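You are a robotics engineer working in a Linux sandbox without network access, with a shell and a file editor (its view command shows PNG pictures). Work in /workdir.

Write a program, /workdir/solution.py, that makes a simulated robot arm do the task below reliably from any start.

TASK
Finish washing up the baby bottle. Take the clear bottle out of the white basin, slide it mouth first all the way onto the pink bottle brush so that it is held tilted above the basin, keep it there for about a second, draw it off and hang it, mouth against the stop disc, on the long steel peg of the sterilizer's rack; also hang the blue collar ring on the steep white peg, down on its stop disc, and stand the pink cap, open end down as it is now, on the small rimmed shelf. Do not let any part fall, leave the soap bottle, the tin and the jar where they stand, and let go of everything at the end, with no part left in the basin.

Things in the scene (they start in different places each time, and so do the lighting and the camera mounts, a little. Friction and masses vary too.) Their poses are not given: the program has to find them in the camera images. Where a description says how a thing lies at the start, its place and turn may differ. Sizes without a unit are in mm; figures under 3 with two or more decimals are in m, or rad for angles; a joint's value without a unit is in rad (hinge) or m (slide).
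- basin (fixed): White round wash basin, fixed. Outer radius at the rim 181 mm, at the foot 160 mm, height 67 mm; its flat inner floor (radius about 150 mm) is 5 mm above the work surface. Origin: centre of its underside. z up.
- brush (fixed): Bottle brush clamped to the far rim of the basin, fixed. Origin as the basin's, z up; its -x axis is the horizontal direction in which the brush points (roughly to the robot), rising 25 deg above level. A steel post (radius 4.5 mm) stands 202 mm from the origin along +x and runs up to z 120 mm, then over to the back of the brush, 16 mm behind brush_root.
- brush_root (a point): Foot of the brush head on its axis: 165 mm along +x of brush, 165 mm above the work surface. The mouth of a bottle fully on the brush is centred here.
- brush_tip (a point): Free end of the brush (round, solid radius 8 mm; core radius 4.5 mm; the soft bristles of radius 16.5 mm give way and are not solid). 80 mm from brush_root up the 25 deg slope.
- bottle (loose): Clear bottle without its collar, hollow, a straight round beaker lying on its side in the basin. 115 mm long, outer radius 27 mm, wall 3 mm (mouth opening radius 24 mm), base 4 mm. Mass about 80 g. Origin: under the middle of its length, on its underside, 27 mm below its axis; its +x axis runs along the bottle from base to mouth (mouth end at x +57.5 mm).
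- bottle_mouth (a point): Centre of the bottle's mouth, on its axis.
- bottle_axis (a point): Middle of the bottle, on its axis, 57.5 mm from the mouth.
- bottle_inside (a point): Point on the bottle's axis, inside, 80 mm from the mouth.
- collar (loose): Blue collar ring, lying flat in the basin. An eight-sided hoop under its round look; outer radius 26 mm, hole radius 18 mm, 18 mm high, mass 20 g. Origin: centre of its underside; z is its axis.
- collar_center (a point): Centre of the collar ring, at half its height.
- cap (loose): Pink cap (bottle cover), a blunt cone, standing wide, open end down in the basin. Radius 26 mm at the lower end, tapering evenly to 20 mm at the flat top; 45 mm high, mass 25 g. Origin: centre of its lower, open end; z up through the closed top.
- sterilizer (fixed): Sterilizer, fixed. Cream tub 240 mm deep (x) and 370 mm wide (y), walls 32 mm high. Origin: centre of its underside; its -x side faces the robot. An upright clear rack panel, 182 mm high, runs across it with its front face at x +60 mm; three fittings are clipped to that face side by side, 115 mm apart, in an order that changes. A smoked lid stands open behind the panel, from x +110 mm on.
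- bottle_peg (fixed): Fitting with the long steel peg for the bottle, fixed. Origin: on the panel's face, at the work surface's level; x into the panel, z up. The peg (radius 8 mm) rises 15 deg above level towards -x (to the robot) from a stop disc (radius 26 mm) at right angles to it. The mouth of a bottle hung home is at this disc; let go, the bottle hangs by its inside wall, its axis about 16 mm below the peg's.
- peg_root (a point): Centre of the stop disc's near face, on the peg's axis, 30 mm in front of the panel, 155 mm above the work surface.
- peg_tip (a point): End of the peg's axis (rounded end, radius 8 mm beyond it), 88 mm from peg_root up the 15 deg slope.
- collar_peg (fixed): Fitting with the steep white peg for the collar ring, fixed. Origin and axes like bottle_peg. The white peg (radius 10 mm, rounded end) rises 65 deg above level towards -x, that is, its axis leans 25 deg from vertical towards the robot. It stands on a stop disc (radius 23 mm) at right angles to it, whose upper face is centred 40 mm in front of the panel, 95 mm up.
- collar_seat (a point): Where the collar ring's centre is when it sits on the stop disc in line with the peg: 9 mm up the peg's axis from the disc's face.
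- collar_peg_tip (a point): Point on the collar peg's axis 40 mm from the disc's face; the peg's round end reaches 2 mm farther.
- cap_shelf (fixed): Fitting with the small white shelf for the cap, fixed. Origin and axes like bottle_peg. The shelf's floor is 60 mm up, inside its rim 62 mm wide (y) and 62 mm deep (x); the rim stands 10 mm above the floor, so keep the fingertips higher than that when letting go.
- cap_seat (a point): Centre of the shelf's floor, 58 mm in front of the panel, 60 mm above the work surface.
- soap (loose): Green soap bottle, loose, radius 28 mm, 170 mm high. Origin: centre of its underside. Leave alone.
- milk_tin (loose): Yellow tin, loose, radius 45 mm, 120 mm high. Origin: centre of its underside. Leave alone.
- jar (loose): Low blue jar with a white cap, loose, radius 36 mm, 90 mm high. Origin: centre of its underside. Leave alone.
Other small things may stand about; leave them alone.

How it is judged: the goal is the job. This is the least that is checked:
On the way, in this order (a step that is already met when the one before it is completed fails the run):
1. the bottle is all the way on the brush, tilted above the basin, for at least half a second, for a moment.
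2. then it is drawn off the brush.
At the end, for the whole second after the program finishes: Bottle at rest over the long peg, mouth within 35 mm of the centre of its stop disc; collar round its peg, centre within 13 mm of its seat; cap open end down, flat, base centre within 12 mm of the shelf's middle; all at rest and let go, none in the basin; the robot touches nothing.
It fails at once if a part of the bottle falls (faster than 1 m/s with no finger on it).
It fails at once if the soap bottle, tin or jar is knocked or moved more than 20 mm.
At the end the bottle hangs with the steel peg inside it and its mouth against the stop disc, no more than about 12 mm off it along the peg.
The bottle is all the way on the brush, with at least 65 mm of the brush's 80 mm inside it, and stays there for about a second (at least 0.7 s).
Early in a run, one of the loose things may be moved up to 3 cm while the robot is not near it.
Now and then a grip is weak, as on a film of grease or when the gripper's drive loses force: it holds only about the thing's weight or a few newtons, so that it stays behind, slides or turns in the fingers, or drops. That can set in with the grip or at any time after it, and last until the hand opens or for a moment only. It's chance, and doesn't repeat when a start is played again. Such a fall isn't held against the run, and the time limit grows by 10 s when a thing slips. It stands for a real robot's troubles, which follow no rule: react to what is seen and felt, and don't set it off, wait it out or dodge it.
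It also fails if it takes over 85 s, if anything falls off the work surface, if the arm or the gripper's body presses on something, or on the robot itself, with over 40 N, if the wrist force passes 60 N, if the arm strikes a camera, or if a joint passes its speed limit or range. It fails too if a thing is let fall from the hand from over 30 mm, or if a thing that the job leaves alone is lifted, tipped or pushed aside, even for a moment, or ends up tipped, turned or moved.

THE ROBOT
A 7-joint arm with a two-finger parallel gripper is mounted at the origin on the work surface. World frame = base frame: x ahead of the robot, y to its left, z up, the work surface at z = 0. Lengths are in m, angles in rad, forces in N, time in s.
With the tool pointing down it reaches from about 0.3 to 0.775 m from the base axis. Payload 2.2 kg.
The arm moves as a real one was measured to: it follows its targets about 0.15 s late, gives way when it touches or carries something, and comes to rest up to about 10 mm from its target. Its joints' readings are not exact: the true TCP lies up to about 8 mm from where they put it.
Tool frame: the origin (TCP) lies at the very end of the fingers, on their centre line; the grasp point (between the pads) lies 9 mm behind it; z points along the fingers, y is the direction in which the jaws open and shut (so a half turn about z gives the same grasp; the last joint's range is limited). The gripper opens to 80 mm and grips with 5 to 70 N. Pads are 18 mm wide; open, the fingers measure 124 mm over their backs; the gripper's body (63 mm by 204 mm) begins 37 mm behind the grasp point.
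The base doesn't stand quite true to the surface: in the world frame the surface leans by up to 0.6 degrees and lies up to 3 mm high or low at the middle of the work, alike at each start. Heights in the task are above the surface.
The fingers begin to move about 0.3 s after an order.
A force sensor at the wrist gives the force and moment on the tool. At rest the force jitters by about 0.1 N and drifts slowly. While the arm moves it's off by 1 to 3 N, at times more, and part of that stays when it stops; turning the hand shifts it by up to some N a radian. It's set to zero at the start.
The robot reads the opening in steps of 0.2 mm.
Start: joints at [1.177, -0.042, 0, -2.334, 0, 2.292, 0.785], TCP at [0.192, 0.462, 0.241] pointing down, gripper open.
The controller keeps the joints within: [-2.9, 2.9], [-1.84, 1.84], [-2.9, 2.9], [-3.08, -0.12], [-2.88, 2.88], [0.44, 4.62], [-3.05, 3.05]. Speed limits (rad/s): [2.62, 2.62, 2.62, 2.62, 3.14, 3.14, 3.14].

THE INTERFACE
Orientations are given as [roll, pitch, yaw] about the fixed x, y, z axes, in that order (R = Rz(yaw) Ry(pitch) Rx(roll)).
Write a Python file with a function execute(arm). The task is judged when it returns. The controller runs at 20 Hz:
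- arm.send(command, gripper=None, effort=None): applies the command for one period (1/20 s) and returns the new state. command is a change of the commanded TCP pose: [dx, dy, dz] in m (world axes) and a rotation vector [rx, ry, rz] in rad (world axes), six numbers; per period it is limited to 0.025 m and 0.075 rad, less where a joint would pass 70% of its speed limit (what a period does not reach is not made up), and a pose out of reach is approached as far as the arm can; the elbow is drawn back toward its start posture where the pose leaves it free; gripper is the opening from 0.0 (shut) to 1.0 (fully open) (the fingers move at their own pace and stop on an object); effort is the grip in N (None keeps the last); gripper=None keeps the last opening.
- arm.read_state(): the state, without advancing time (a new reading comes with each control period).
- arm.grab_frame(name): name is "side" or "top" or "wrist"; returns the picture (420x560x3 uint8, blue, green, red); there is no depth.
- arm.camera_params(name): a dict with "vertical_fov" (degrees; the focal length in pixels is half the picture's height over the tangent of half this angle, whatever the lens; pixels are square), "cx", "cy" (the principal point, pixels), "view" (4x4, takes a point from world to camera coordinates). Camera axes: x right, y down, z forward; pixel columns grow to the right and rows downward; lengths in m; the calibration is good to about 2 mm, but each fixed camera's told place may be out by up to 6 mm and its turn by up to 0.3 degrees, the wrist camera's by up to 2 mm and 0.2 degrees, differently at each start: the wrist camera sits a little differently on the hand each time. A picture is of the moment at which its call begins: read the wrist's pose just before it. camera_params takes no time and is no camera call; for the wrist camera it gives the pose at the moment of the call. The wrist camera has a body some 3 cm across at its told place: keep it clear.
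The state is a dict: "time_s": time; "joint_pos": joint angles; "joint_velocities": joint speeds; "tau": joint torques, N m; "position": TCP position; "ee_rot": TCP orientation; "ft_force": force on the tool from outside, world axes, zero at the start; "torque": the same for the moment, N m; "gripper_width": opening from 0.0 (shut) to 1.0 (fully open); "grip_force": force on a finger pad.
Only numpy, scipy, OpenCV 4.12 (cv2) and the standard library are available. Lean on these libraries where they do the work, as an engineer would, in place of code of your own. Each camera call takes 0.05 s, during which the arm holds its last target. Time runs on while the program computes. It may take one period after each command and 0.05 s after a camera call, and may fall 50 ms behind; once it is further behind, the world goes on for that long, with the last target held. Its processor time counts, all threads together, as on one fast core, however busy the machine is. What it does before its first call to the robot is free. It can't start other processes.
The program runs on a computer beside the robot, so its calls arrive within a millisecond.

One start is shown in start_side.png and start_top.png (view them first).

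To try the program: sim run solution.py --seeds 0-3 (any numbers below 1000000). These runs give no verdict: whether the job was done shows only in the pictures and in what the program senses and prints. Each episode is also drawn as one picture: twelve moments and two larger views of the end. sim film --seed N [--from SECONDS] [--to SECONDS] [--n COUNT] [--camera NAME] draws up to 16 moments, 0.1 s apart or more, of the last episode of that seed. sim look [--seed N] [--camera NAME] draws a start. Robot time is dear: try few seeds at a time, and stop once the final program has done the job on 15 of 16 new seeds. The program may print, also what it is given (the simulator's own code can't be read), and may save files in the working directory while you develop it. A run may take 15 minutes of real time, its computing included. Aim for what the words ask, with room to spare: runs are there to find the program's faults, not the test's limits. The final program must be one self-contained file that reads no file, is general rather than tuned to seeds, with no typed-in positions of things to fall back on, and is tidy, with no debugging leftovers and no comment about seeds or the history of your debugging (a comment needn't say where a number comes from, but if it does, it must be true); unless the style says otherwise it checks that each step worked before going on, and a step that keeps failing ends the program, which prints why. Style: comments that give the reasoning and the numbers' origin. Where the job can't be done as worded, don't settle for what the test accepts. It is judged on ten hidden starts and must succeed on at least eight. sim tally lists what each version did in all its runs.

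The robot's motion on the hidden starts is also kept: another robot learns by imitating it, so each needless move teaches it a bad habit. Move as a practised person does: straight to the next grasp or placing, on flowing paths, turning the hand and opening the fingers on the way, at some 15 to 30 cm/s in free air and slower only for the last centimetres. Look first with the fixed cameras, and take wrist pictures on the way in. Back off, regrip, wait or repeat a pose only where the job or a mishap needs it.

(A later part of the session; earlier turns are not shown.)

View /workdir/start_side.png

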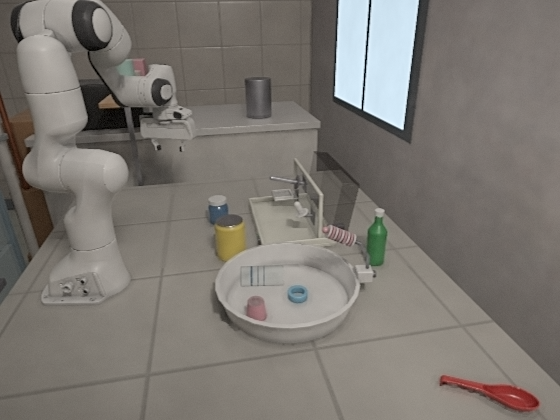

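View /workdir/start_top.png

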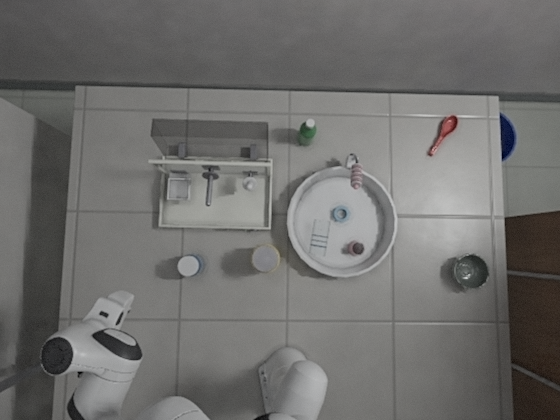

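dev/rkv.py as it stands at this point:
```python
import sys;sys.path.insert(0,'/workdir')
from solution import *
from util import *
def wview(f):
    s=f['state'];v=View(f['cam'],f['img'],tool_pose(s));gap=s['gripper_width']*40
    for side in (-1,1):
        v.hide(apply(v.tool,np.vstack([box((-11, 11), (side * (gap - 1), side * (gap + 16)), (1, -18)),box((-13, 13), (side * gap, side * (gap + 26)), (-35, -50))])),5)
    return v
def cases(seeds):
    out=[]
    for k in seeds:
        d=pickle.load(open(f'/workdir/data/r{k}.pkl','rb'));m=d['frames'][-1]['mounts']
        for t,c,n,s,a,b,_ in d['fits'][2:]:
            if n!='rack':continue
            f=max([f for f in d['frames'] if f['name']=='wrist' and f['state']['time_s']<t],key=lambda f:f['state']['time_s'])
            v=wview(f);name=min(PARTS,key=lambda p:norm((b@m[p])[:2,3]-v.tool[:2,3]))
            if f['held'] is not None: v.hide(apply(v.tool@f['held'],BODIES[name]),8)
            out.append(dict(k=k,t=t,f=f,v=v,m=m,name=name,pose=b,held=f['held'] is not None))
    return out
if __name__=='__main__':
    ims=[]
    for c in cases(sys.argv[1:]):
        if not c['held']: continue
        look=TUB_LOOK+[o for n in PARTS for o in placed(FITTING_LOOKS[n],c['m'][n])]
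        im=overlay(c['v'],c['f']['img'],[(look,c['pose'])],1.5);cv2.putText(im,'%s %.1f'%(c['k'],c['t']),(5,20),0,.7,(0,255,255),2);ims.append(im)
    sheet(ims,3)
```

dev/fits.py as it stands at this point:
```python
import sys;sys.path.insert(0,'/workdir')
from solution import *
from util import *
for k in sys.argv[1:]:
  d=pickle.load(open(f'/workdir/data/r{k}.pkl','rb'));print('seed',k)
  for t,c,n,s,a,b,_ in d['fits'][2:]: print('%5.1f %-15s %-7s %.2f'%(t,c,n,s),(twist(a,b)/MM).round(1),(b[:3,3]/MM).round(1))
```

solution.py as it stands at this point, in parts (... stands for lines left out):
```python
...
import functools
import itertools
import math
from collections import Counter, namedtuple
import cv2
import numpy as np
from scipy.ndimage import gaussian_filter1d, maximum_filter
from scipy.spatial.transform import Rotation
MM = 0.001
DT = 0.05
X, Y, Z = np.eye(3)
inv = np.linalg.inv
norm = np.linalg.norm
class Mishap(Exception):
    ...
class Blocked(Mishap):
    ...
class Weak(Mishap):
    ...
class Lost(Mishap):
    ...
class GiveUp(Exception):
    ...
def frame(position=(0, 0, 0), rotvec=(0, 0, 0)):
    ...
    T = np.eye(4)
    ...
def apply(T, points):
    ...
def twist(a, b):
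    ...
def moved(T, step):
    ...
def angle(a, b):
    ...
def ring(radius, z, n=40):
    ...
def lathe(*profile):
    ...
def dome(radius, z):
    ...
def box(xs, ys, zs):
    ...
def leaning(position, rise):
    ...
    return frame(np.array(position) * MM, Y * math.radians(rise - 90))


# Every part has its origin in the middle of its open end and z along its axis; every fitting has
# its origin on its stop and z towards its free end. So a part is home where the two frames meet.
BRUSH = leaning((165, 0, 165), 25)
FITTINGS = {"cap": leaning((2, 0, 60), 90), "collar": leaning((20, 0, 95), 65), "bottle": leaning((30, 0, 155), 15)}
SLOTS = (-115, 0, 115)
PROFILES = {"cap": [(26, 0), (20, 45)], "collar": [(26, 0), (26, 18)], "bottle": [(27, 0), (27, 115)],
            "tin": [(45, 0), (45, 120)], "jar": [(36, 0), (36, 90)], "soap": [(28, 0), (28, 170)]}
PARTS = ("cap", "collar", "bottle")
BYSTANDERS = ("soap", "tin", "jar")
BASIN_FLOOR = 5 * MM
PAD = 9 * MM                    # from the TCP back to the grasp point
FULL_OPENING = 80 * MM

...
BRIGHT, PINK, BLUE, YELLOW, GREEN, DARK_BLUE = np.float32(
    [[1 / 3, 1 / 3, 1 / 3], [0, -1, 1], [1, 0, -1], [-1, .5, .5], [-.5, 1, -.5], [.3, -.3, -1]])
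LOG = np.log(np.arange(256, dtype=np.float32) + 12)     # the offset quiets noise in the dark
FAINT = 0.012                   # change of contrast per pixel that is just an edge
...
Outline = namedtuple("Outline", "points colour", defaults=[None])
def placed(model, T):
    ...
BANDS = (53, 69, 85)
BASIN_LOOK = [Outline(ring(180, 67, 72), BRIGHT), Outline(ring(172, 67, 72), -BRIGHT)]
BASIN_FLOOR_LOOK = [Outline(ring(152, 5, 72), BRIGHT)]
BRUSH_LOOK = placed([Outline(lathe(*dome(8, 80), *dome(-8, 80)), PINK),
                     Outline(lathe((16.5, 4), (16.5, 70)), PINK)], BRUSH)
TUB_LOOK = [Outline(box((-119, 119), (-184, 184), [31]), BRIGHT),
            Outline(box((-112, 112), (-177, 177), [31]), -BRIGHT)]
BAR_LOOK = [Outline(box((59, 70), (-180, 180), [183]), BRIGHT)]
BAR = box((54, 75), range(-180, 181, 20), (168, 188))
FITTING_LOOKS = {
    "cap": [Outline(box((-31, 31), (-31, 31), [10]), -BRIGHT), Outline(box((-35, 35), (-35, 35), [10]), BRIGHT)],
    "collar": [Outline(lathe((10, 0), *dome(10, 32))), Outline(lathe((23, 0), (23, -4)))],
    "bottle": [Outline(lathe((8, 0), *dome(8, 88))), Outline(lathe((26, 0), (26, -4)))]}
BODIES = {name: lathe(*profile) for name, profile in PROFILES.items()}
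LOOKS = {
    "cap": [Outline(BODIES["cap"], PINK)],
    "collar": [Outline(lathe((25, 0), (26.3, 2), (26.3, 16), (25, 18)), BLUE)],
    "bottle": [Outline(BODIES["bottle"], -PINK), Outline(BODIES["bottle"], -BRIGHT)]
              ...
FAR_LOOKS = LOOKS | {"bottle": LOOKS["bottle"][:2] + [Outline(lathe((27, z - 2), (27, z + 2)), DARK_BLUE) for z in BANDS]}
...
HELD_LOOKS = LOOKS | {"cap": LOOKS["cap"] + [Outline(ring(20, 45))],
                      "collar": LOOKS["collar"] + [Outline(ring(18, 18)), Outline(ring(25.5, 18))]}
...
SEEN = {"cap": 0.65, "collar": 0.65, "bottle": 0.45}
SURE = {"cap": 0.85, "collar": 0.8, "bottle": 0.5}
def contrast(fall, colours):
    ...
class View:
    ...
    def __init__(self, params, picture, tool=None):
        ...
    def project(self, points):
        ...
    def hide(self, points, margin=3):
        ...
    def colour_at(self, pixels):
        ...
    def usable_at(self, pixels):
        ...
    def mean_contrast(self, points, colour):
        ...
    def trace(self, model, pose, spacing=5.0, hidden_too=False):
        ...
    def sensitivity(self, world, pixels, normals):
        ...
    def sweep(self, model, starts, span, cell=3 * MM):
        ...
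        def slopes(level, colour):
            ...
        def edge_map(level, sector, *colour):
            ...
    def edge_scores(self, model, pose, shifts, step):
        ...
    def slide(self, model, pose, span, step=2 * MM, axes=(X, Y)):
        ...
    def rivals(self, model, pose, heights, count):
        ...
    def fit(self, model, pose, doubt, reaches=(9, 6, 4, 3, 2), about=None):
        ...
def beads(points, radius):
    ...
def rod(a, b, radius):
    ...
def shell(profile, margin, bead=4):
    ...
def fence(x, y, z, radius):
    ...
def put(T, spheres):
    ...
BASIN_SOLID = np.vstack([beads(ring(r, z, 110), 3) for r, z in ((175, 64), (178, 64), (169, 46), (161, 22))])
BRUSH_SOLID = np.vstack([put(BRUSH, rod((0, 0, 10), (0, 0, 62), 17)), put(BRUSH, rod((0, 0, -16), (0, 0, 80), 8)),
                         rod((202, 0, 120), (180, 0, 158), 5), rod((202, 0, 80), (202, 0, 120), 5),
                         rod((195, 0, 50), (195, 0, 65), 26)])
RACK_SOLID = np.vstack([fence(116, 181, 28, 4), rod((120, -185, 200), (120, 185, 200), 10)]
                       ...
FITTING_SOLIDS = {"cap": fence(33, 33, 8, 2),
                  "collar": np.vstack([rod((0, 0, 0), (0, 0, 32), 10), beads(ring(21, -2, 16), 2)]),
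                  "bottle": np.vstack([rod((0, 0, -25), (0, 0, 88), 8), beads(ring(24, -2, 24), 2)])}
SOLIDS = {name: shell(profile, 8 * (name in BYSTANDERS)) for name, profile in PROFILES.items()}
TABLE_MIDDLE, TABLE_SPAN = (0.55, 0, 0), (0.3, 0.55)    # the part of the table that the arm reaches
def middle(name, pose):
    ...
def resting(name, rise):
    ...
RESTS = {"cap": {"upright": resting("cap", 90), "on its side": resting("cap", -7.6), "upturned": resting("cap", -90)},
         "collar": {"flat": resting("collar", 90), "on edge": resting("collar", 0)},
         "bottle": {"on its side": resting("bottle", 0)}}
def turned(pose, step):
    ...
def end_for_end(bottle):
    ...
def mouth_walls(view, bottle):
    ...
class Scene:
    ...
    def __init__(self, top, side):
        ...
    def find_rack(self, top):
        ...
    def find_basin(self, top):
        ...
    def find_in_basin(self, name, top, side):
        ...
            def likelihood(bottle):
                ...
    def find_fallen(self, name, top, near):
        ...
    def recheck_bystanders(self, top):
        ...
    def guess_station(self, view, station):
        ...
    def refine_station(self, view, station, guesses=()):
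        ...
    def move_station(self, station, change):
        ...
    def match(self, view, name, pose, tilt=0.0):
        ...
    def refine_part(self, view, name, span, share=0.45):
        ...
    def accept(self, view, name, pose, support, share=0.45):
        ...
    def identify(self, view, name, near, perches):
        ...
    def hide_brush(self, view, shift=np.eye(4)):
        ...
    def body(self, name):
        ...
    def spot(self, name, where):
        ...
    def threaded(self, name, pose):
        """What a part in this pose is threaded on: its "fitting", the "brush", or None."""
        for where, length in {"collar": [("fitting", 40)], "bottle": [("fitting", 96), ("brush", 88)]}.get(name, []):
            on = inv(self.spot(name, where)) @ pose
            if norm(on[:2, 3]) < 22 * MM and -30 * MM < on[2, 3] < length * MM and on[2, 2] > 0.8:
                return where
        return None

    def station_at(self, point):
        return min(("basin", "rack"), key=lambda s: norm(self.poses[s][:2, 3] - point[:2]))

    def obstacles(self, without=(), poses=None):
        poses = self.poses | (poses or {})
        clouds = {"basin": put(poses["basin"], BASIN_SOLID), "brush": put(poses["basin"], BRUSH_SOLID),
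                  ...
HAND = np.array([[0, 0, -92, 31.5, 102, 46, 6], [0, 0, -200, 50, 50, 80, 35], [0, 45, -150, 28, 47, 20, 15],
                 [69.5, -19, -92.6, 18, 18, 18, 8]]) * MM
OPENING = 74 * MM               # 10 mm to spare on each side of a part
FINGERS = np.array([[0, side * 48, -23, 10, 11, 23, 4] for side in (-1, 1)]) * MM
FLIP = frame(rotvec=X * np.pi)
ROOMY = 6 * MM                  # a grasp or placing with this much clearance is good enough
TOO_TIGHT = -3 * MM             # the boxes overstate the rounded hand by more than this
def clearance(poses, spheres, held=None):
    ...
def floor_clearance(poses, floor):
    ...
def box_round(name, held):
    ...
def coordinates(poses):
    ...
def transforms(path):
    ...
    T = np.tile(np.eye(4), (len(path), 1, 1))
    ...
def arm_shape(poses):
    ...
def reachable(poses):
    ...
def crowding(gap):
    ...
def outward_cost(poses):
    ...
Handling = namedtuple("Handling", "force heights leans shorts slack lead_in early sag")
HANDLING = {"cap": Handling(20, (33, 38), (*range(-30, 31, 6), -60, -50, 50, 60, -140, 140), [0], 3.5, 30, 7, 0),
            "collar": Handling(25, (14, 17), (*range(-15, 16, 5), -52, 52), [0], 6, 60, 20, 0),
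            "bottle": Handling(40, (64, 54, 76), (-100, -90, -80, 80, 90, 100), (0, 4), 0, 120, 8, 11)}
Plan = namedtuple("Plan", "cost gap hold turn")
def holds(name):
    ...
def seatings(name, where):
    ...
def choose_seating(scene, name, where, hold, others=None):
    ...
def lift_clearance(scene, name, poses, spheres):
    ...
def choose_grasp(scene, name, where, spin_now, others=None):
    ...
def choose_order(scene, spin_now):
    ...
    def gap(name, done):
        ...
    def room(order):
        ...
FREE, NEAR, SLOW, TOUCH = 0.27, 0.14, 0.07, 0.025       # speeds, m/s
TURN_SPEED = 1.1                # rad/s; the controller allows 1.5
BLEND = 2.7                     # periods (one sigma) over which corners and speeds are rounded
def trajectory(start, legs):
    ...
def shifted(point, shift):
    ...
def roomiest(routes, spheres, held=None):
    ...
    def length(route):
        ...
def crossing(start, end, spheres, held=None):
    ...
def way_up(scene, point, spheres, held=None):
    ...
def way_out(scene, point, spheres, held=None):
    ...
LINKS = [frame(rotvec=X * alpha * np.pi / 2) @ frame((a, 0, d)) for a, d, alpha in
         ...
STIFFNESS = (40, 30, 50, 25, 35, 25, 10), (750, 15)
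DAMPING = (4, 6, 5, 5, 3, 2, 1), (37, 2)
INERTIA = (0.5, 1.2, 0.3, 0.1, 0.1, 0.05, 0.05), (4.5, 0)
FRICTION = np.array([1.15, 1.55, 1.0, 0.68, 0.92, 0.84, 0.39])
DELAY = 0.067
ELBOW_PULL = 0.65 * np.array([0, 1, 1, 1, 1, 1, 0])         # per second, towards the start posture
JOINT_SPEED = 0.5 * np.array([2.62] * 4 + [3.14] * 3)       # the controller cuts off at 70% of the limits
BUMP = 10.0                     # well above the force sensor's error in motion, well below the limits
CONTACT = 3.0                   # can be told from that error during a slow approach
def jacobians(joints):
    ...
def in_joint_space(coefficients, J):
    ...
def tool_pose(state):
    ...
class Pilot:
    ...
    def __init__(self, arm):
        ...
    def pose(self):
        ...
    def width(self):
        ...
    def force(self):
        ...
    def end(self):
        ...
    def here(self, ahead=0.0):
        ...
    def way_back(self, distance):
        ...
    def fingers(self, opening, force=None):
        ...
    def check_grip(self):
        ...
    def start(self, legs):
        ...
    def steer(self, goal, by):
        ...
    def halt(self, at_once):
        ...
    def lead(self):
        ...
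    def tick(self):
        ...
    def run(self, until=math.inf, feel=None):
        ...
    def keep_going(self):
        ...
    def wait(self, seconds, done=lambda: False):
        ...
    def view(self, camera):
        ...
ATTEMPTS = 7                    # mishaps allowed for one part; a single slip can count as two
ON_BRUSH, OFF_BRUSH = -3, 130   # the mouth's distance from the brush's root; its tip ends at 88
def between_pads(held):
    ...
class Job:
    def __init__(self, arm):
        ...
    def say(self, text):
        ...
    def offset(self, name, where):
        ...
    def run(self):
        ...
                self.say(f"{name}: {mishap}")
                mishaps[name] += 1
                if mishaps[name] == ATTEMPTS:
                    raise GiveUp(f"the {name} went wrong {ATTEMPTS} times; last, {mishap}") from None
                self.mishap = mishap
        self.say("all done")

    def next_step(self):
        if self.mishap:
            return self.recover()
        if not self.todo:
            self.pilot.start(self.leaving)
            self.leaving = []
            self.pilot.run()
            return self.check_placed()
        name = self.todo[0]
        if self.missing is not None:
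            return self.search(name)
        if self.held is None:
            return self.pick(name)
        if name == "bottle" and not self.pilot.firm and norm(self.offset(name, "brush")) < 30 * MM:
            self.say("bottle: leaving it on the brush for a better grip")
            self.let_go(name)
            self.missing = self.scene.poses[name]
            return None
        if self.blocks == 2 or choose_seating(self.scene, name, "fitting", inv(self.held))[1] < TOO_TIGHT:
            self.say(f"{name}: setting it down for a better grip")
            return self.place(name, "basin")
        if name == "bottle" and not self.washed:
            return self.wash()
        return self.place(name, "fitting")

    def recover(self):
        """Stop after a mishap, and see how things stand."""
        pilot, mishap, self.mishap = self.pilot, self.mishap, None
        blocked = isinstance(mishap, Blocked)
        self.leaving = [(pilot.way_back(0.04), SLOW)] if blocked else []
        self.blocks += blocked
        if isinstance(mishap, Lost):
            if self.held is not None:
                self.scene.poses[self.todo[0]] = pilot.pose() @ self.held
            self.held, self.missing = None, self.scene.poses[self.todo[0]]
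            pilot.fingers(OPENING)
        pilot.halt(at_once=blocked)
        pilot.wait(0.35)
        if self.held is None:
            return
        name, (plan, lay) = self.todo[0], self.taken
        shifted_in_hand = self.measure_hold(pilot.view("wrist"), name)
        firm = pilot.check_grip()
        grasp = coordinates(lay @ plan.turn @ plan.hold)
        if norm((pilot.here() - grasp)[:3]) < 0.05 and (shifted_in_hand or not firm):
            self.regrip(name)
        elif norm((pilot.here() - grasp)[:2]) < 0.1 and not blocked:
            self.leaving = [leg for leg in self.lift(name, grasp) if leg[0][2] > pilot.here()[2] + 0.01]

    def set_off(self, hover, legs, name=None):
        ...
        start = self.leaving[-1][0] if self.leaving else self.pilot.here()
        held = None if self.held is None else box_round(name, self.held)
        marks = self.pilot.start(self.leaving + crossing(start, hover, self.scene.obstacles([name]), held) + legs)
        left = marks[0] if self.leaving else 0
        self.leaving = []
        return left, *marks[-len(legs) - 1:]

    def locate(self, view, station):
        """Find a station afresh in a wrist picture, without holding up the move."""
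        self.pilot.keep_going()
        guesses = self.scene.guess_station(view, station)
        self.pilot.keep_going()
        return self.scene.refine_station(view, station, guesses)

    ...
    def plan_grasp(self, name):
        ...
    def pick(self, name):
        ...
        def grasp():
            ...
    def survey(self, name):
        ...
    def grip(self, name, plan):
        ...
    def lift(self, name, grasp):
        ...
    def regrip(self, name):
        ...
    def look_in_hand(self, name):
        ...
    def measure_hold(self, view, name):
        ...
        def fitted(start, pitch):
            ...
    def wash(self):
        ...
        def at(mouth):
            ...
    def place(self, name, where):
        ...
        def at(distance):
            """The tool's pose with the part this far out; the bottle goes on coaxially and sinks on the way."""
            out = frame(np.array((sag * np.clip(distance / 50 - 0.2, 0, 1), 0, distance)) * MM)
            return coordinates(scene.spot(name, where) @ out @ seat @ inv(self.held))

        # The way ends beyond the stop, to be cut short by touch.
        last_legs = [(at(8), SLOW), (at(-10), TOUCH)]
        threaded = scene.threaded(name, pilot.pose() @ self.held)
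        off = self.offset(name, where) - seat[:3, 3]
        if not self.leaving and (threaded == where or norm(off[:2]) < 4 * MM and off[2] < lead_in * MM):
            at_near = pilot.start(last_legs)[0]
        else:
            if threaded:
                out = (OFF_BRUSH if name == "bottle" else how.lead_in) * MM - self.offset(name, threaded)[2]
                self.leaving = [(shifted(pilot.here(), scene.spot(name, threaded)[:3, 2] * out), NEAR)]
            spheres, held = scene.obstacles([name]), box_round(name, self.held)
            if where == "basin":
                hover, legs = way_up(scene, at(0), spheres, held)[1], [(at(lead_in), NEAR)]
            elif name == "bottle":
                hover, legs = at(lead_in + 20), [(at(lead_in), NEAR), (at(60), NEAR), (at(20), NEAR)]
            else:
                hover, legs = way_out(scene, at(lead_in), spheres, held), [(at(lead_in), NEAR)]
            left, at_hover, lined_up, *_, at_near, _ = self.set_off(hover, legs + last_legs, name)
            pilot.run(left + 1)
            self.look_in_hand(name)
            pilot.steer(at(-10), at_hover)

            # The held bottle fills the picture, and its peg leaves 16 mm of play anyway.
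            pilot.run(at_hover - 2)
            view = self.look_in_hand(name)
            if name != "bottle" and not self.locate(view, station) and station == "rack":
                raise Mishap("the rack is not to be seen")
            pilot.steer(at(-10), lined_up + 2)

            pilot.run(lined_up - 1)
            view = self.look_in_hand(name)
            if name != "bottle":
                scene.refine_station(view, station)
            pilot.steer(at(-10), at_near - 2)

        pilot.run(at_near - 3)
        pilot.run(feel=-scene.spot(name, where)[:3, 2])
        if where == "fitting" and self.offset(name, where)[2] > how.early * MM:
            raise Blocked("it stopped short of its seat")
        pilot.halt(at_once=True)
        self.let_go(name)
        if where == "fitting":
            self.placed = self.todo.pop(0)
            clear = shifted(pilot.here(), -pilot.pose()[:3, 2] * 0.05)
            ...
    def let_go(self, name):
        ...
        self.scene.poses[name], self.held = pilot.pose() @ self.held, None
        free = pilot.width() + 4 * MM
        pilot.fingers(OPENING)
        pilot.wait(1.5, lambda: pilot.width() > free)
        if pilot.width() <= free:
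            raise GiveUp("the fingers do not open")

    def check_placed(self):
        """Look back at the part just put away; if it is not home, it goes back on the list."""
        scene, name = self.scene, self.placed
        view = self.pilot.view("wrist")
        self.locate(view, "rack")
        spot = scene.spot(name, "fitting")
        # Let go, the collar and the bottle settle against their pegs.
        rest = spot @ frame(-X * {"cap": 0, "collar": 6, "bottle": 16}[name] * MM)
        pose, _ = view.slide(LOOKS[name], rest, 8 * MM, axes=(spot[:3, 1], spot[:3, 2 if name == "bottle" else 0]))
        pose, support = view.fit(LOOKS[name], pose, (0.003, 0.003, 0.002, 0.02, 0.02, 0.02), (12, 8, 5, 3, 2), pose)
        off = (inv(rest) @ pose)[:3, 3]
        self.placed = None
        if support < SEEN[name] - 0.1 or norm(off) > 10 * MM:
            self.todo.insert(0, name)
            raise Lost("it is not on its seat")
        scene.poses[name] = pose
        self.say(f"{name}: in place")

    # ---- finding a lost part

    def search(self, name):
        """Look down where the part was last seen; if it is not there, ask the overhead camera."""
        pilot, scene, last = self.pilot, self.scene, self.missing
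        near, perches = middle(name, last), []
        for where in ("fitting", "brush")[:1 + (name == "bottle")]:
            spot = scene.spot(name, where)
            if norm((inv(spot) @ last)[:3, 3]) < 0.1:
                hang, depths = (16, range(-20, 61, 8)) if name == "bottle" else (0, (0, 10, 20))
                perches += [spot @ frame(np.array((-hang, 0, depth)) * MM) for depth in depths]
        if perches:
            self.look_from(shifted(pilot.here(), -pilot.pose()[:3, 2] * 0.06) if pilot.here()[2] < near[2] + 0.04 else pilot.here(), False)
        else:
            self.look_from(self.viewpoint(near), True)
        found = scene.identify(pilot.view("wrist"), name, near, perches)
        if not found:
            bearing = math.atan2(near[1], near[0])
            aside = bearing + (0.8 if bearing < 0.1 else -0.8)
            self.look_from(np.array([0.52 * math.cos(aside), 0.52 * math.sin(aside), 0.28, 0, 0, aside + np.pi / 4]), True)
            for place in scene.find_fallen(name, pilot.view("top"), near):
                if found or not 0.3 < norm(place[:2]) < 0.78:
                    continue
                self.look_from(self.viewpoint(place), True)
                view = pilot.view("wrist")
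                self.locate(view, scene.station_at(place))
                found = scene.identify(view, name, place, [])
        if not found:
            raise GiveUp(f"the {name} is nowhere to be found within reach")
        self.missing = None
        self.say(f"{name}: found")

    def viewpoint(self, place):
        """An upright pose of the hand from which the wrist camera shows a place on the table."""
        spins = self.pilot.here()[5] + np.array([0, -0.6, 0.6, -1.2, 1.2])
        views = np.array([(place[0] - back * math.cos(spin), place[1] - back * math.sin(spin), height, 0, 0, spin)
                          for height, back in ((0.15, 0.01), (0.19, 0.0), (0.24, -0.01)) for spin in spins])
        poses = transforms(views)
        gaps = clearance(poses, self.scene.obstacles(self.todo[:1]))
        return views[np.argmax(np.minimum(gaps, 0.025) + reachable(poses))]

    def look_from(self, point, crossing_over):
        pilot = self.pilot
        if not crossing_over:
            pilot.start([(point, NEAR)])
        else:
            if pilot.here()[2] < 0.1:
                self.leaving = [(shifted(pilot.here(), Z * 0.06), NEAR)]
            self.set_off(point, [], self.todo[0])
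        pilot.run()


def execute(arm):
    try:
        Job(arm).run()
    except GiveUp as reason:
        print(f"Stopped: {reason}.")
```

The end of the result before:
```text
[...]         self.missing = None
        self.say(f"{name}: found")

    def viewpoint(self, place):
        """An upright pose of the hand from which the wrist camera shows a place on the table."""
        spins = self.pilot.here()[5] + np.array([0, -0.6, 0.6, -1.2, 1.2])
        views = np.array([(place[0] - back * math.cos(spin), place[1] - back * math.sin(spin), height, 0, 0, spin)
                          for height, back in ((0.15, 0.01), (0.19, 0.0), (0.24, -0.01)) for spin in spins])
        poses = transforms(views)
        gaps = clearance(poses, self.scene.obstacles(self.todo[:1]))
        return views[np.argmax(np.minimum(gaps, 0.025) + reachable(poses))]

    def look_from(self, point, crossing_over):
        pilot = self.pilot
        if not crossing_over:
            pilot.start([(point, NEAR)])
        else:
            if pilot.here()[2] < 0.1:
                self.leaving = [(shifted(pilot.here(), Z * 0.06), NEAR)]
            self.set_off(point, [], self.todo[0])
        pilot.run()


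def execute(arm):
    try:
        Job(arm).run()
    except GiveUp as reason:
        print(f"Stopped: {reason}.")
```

```bash
cd /workdir && python3 - <<'E'
s=open('solution.py').read()
def rep(a,b,n=1):
    global s
    assert s.count(a)==n,(s.count(a),a)
    s=s.replace(a,b)
rep('''    def station_at(self, point):''','''    def at_home(self, name):
        """Whether a part sits on its fitting, within a little less than the task allows."""
        on = inv(self.spot(name, "fitting")) @ self.poses[name]
        if name == "collar":
            return norm(middle(name, on) - Z * 9 * MM) < 12 * MM
        sideways, along, tilt = {"cap": (9, 5, 0.12), "bottle": (24, 9, 0.3)}[name]
        return norm(on[:2, 3]) < sideways * MM and abs(on[2, 3]) < along * MM and angle(on[:3, 2], Z) < tilt

    def station_at(self, point):''')
a=s.index('    def check_placed(self');b=s.index('    def viewpoint(')
s=s[:a]+'''    def check_placed(self):
        """Look back at the part just put away; if it is not home, it goes back on the list."""
        scene, name = self.scene, self.placed
        view = self.pilot.view("wrist")
        self.locate(view, "rack")
        spot = scene.spot(name, "fitting")
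        rest = spot @ frame(-X * HANG[name] * MM)
        pose, _ = view.slide(LOOKS[name], rest, 8 * MM, axes=(spot[:3, 1], spot[:3, 2 if name == "bottle" else 0]))
        doubt = (0.003, 0.003, 0.002, 0.02, 0.02, 0.02)
        scene.poses[name], support = view.fit(LOOKS[name], pose, doubt, (12, 8, 5, 3, 2), pose)
        self.placed = None
        # The fitting hides some of its outline.
        if support < SEEN[name] - 0.1 or not scene.at_home(name):
            self.todo.insert(0, name)
            raise Lost("it is not on its seat")
        self.say(f"{name}: in place")

    # ---- finding a lost part

    def search(self, name):
        """Look where the part was last seen; if it is not there, ask the overhead camera."""
        pilot, scene = self.pilot, self.scene
        near, perches = middle(name, self.missing), scene.perches(name, self.missing)
        if not perches:
            self.go_to(self.viewpoint(near))
        elif pilot.here()[2] < near[2] + 0.04:
            pilot.start([(self.backed_off(0.06), NEAR)])
            pilot.run()
        if not (scene.identify(pilot.view("wrist"), name, near, perches) or self.search_table(name, near)):
            raise GiveUp(f"the {name} is nowhere to be found within reach")
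        self.missing = None
        if scene.at_home(name) and (self.washed or name != "bottle"):
            self.say(f"{self.todo.pop(0)}: found in place")
        else:
            self.say(f"{name}: found")

    def search_table(self, name, near):
        """Swing the arm out of the overhead camera's way, then go and look at what that finds."""
        pilot, scene = self.pilot, self.scene
        bearing = math.atan2(near[1], near[0])
        aside = bearing + (0.8 if bearing < 0.1 else -0.8)
        self.go_to(np.array([0.52 * math.cos(aside), 0.52 * math.sin(aside), 0.28, 0, 0, aside + np.pi / 4]))
        for place in scene.find_fallen(name, pilot.view("top"), near):
            if 0.3 < norm(place[:2]) < 0.78:
                self.go_to(self.viewpoint(place))
                view = pilot.view("wrist")
                self.locate(view, scene.station_at(place))
                if scene.identify(view, name, place, []):
                    return True
        return False

'''+s[b:]
a=s.index('    def look_from(self');b=s.index('def execute(')
s=s[:a]+'''    def go_to(self, point):
        """Move the empty hand to a pose in free air."""
        if self.pilot.here()[2] < 0.1:
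            self.leaving = [(shifted(self.pilot.here(), Z * 0.06), NEAR)]
        self.set_off(point, [], self.todo[0])
        self.pilot.run()


'''+s[b:]
rep('''    def locate(self, view''','''    def backed_off(self, distance):
        """The pose that the hand reaches by drawing back along its fingers."""
        return shifted(self.pilot.here(), -self.pilot.pose()[:3, 2] * distance)

    def locate(self, view''')
rep("clear = shifted(pilot.here(), -pilot.pose()[:3, 2] * 0.05)","clear = self.backed_off(0.05)")
rep('''    def at_home(self''','''    def perches(self, name, last):
        """Poses on a fitting or the brush in which a part last seen near one may have been caught."""
        places, depths = (("fitting", "brush"), range(-20, 61, 8)) if name == "bottle" else (("fitting",), (0, 10, 20))
        return [spot @ frame(np.array((-HANG[name], 0, depth)) * MM) for spot in (self.spot(name, p) for p in places)
                if norm((inv(spot) @ last)[:3, 3]) < 0.1 for depth in depths]

    def at_home(self''')
rep('''SLOTS = (-115, 0, 115)
''','''SLOTS = (-115, 0, 115)
HANG = {"cap": 0, "collar": 6, "bottle": 16}    # how far a part settles off its fitting's axis; the collar's measured
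''')
a=s.index('    def next_step(self');b=s.index('    def recover(self')
s=s[:a]+'''    def next_step(self):
        name = self.todo[0] if self.todo else None
        if self.mishap:
            self.recover()
        elif name is None:
            self.pilot.start(self.leaving)
            self.pilot.run()
            self.check_placed()
        elif self.missing is not None:
            self.search(name)
        elif self.held is None:
            self.pick(name)
        elif name == "bottle" and not self.pilot.firm and norm(self.offset(name, "brush")) < 30 * MM:
            self.say("bottle: leaving it on the brush for a better grip")
            self.let_go(name)
            self.missing = self.scene.poses[name]
        elif self.blocks == 2 or choose_seating(self.scene, name, "fitting", inv(self.held))[1] < TOO_TIGHT:
            self.say(f"{name}: setting it down for a better grip")
            self.place(name, "basin")
        elif name == "bottle" and not self.washed:
            self.wash()
        else:
            self.place(name, "fitting")

'''+s[b:]
open('solution.py','w').write(s)
E
: > dev/inject.txt
cd dev; cat > bys.py <<'E'
from rkv import *
for k in ['1','2','3','4','5','6','7','8','10','11','12']:
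    d=pickle.load(open(f'/workdir/data/r{k}.pkl','rb'));P=d['frames'][2]['poses']
    for f in d['frames']:
        if f['name']!='top':continue
        v=View(f['cam'],f['img']);o=''
        for n in BYSTANDERS:
            _,th=v.slide(LOOKS[n],P[n],.004);p,sc=v.slide(LOOKS[n],P[n],.036,.003)
            o+='  %s %.2f %.2f %s%s'%(n,th,sc,((p-P[n])[:2,3]/MM).round(),' MOVED' if sc>max(.25,1.4*th) else '')
        print(k,'%.0f'%f['state']['time_s'],o)
E
python3 bys.py; cat off.py
```

```text
1 0   soap 0.44 0.44 [3. 0.]  tin 0.28 0.28 [0. 0.]  jar 0.26 0.25 [3. 3.]
1 5   soap 0.44 0.44 [3. 0.]  tin 0.26 0.26 [0. 0.]  jar 0.27 0.27 [6. 3.]
1 15   soap 0.44 0.44 [3. 0.]  tin 0.27 0.26 [0. 0.]  jar 0.27 0.27 [6. 3.]
1 23   soap 0.44 0.44 [3. 0.]  tin 0.26 0.26 [0. 0.]  jar 0.27 0.27 [6. 3.]
2 0   soap 0.38 0.38 [3. 0.]  tin 0.28 0.28 [0. 0.]  jar 0.29 0.30 [-6.  0.]
2 6   soap 0.39 0.38 [ 3. -3.]  tin 0.28 0.28 [0. 0.]  jar 0.29 0.29 [-6.  0.]
2 16   soap 0.38 0.38 [6. 0.]  tin 0.29 0.29 [0. 0.]  jar 0.29 0.29 [-6.  0.]
2 28   soap 0.39 0.38 [ 6. -3.]  tin 0.29 0.29 [0. 0.]  jar 0.29 0.29 [-6. -3.]
3 0   soap 0.40 0.40 [3. 0.]  tin 0.31 0.30 [-3.  3.]  jar 0.29 0.31 [0. 6.]
3 5   soap 0.40 0.40 [3. 0.]  tin 0.30 0.30 [-3.  3.]  jar 0.30 0.31 [0. 6.]
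3 16   soap 0.40 0.40 [3. 0.]  tin 0.29 0.29 [-9.  3.]  jar 0.30 0.31 [3. 6.]
3 27   soap 0.40 0.40 [3. 0.]  tin 0.30 0.30 [-6.  0.]  jar 0.30 0.31 [0. 6.]
4 0   soap 0.43 0.42 [0. 0.]  tin 0.29 0.29 [-3.  0.]  jar 0.29 0.30 [-3.  3.]
4 5   soap 0.37 0.37 [3. 0.]  tin 0.33 0.32 [-3.  3.]  jar 0.29 0.30 [-3.  3.]
4 17   soap 0.37 0.37 [3. 3.]  tin 0.33 0.32 [-3.  3.]  jar 0.29 0.29 [-3.  3.]
4 21   soap 0.37 0.37 [3. 0.]  tin 0.32 0.32 [-3.  3.]  jar 0.29 0.30 [-3.  3.]
4 29   soap 0.37 0.37 [3. 0.]  tin 0.32 0.32 [-3.  0.]  jar 0.29 0.30 [-3.  3.]
5 0   soap 0.41 0.40 [ 3. -3.]  tin 0.35 0.35 [0. 0.]  jar 0.27 0.28 [3. 6.]
5 5   soap 0.41 0.41 [ 3. -3.]  tin 0.28 0.28 [ 6. -3.]  jar 0.28 0.29 [3. 6.]
5 15   soap 0.41 0.40 [ 3. -3.]  tin 0.15 0.19 [ -3. -27.]  jar 0.27 0.29 [3. 6.]
5 27   soap 0.40 0.40 [3. 0.]  tin 0.25 0.25 [ 6. -3.]  jar 0.28 0.29 [3. 6.]
6 0   soap 0.40 0.40 [3. 0.]  tin 0.27 0.28 [0. 9.]  jar 0.27 0.26 [-3.  3.]
6 6   soap 0.41 0.40 [3. 0.]  tin 0.30 0.32 [0. 6.]  jar 0.27 0.27 [-3.  3.]
6 17   soap 0.41 0.41 [0. 0.]  tin 0.29 0.32 [0. 6.]  jar 0.27 0.27 [-6.  3.]
6 27   soap 0.41 0.41 [3. 0.]  tin 0.30 0.32 [0. 6.]  jar 0.27 0.27 [-3.  3.]
7 0   soap 0.42 0.41 [ 6. -3.]  tin 0.29 0.29 [-3.  6.]  jar 0.30 0.30 [-6.  3.]
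7 6   soap 0.43 0.42 [ 3. -3.]  tin 0.29 0.29 [-3.  0.]  jar 0.29 0.29 [-6.  3.]
7 11   soap 0.42 0.42 [ 6. -3.]  tin 0.29 0.28 [-3.  0.]  jar 0.29 0.30 [-9.  3.]
7 20   soap 0.42 0.42 [ 6. -3.]  tin 0.29 0.28 [0. 0.]  jar 0.29 0.30 [-6.  3.]
7 29   soap 0.42 0.42 [ 3. -3.]  tin 0.29 0.29 [-3.  0.]  jar 0.29 0.30 [-6.  3.]
8 0   soap 0.46 0.46 [3. 0.]  tin 0.35 0.34 [0. 0.]  jar 0.35 0.34 [0. 3.]
8 6   soap 0.47 0.47 [0. 0.]  tin 0.33 0.32 [-3.  0.]  jar 0.32 0.32 [0. 3.]
8 12   soap 0.46 0.46 [3. 0.]  tin 0.34 0.33 [ 0. -3.]  jar 0.32 0.32 [0. 3.]
8 23   soap 0.46 0.46 [3. 0.]  tin 0.32 0.32 [-3.  0.]  jar 0.31 0.31 [0. 3.]
8 30   soap 0.48 0.48 [0. 0.]  tin 0.32 0.32 [-3.  0.]  jar 0.31 0.31 [0. 3.]
8 42   soap 0.48 0.48 [0. 0.]  tin 0.32 0.32 [-3.  0.]  jar 0.31 0.31 [0. 3.]
10 0   soap 0.39 0.39 [3. 0.]  tin 0.35 0.35 [0. 0.]  jar 0.26 0.26 [-3.  3.]
10 5   soap 0.39 0.39 [3. 0.]  tin 0.28 0.28 [-3. -6.]  jar 0.26 0.26 [-3.  0.]
10 15   soap 0.39 0.39 [3. 0.]  tin 0.29 0.28 [-3. -6.]  jar 0.27 0.27 [-3.  3.]
10 25   soap 0.40 0.39 [3. 0.]  tin 0.28 0.28 [-3. -6.]  jar 0.26 0.26 [-3.  3.]
11 0   soap 0.44 0.44 [3. 0.]  tin 0.35 0.35 [-3.  0.]  jar 0.30 0.30 [0. 3.]
11 6   soap 0.47 0.48 [3. 0.]  tin 0.24 0.24 [0. 6.]  jar 0.30 0.30 [0. 3.]
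11 12   soap 0.46 0.46 [3. 0.]  tin 0.26 0.26 [0. 3.]  jar 0.30 0.30 [0. 3.]
11 21   soap 0.45 0.45 [3. 0.]  tin 0.23 0.24 [  0. -12.]  jar 0.30 0.30 [-3.  3.]
11 31   soap 0.47 0.47 [3. 0.]  tin 0.25 0.25 [3. 6.]  jar 0.30 0.30 [0. 3.]
11 34   soap 0.47 0.47 [3. 0.]  tin 0.24 0.25 [0. 6.]  jar 0.30 0.30 [0. 3.]
11 39   soap 0.45 0.45 [3. 0.]  tin 0.24 0.25 [3. 6.]  jar 0.30 0.30 [0. 3.]
11 41   soap 0.45 0.45 [3. 0.]  tin 0.24 0.24 [3. 6.]  jar 0.30 0.30 [-3.  3.]
12 0   soap 0.40 0.39 [3. 0.]  tin 0.30 0.30 [-6.  3.]  jar 0.31 0.31 [0. 3.]
12 6   soap 0.40 0.39 [3. 0.]  tin 0.29 0.31 [-9.  6.]  jar 0.31 0.31 [ 0. -3.]
12 15   soap 0.39 0.39 [3. 0.]  tin 0.34 0.35 [-3.  3.]  jar 0.31 0.31 [ 0. -3.]
12 26   soap 0.40 0.39 [3. 0.]  tin 0.29 0.31 [-9.  6.]  jar 0.31 0.31 [ 0. -3.]
12 37   soap 0.39 0.39 [3. 0.]  tin 0.26 0.28 [-6.  6.]  jar 0.30 0.31 [-3. -6.]
12 39   soap 0.39 0.39 [3. 0.]  tin 0.27 0.28 [-6.  6.]  jar 0.29 0.29 [ 0. -6.]
import sys;sys.path.insert(0,'/workdir')
from solution import *
from util import *
import time
ims=[]
for k in range(28):
    d=load(k);t=time.time()
    top=View(d['top'][0],d['top'][1][0]);side=View(d['side'][0],d['side'][1][0])
    sc=Scene(top,side);t1=time.time()
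    o=choose_order(sc,1.177);t2=time.time()
    b=sc.poses['bottle']
    print(k,'t %.2f %.2f'%(t1-t,t2-t1),o,'tint',np.round([mouth_walls(v,b)-mouth_walls(v,end_for_end(b)) for v in(top,side)],3),-b[:2,2])
    top.usable[:]=1
    ims.append(overlay(top,d['top'][1][0],[(BASIN_LOOK+BRUSH_LOOK,sc.poses['basin'])]+[(LOOKS[n][:1],sc.poses[n]) for n in LOOKS],2.2,(170,110,430,295)))
    spin=1.177
    for n in o:
        p=choose_grasp(sc,n,spin);pk=sc.poses[n]@p.turn@p.hold
        c,g,seat=choose_seating(sc,n,p.hold,sc.obstacles([n,n+' fitting']))
        pl=coordinates(sc.fitting(n)@seat@p.hold);spin=pl[5]
        print('    %-7s cost %.1f pick gap %.1f place gap %.1f'%(n,p.cost,lift_clearance(sc,n,pk[None],sc.obstacles([n]))[0]/MM,g/MM),coordinates(pk).round(2),pl[3:].round(2),(p.hold[:3,3]/MM).round())
        sc.poses[n]=sc.fitting(n)@seat
sheet(ims,4)
```

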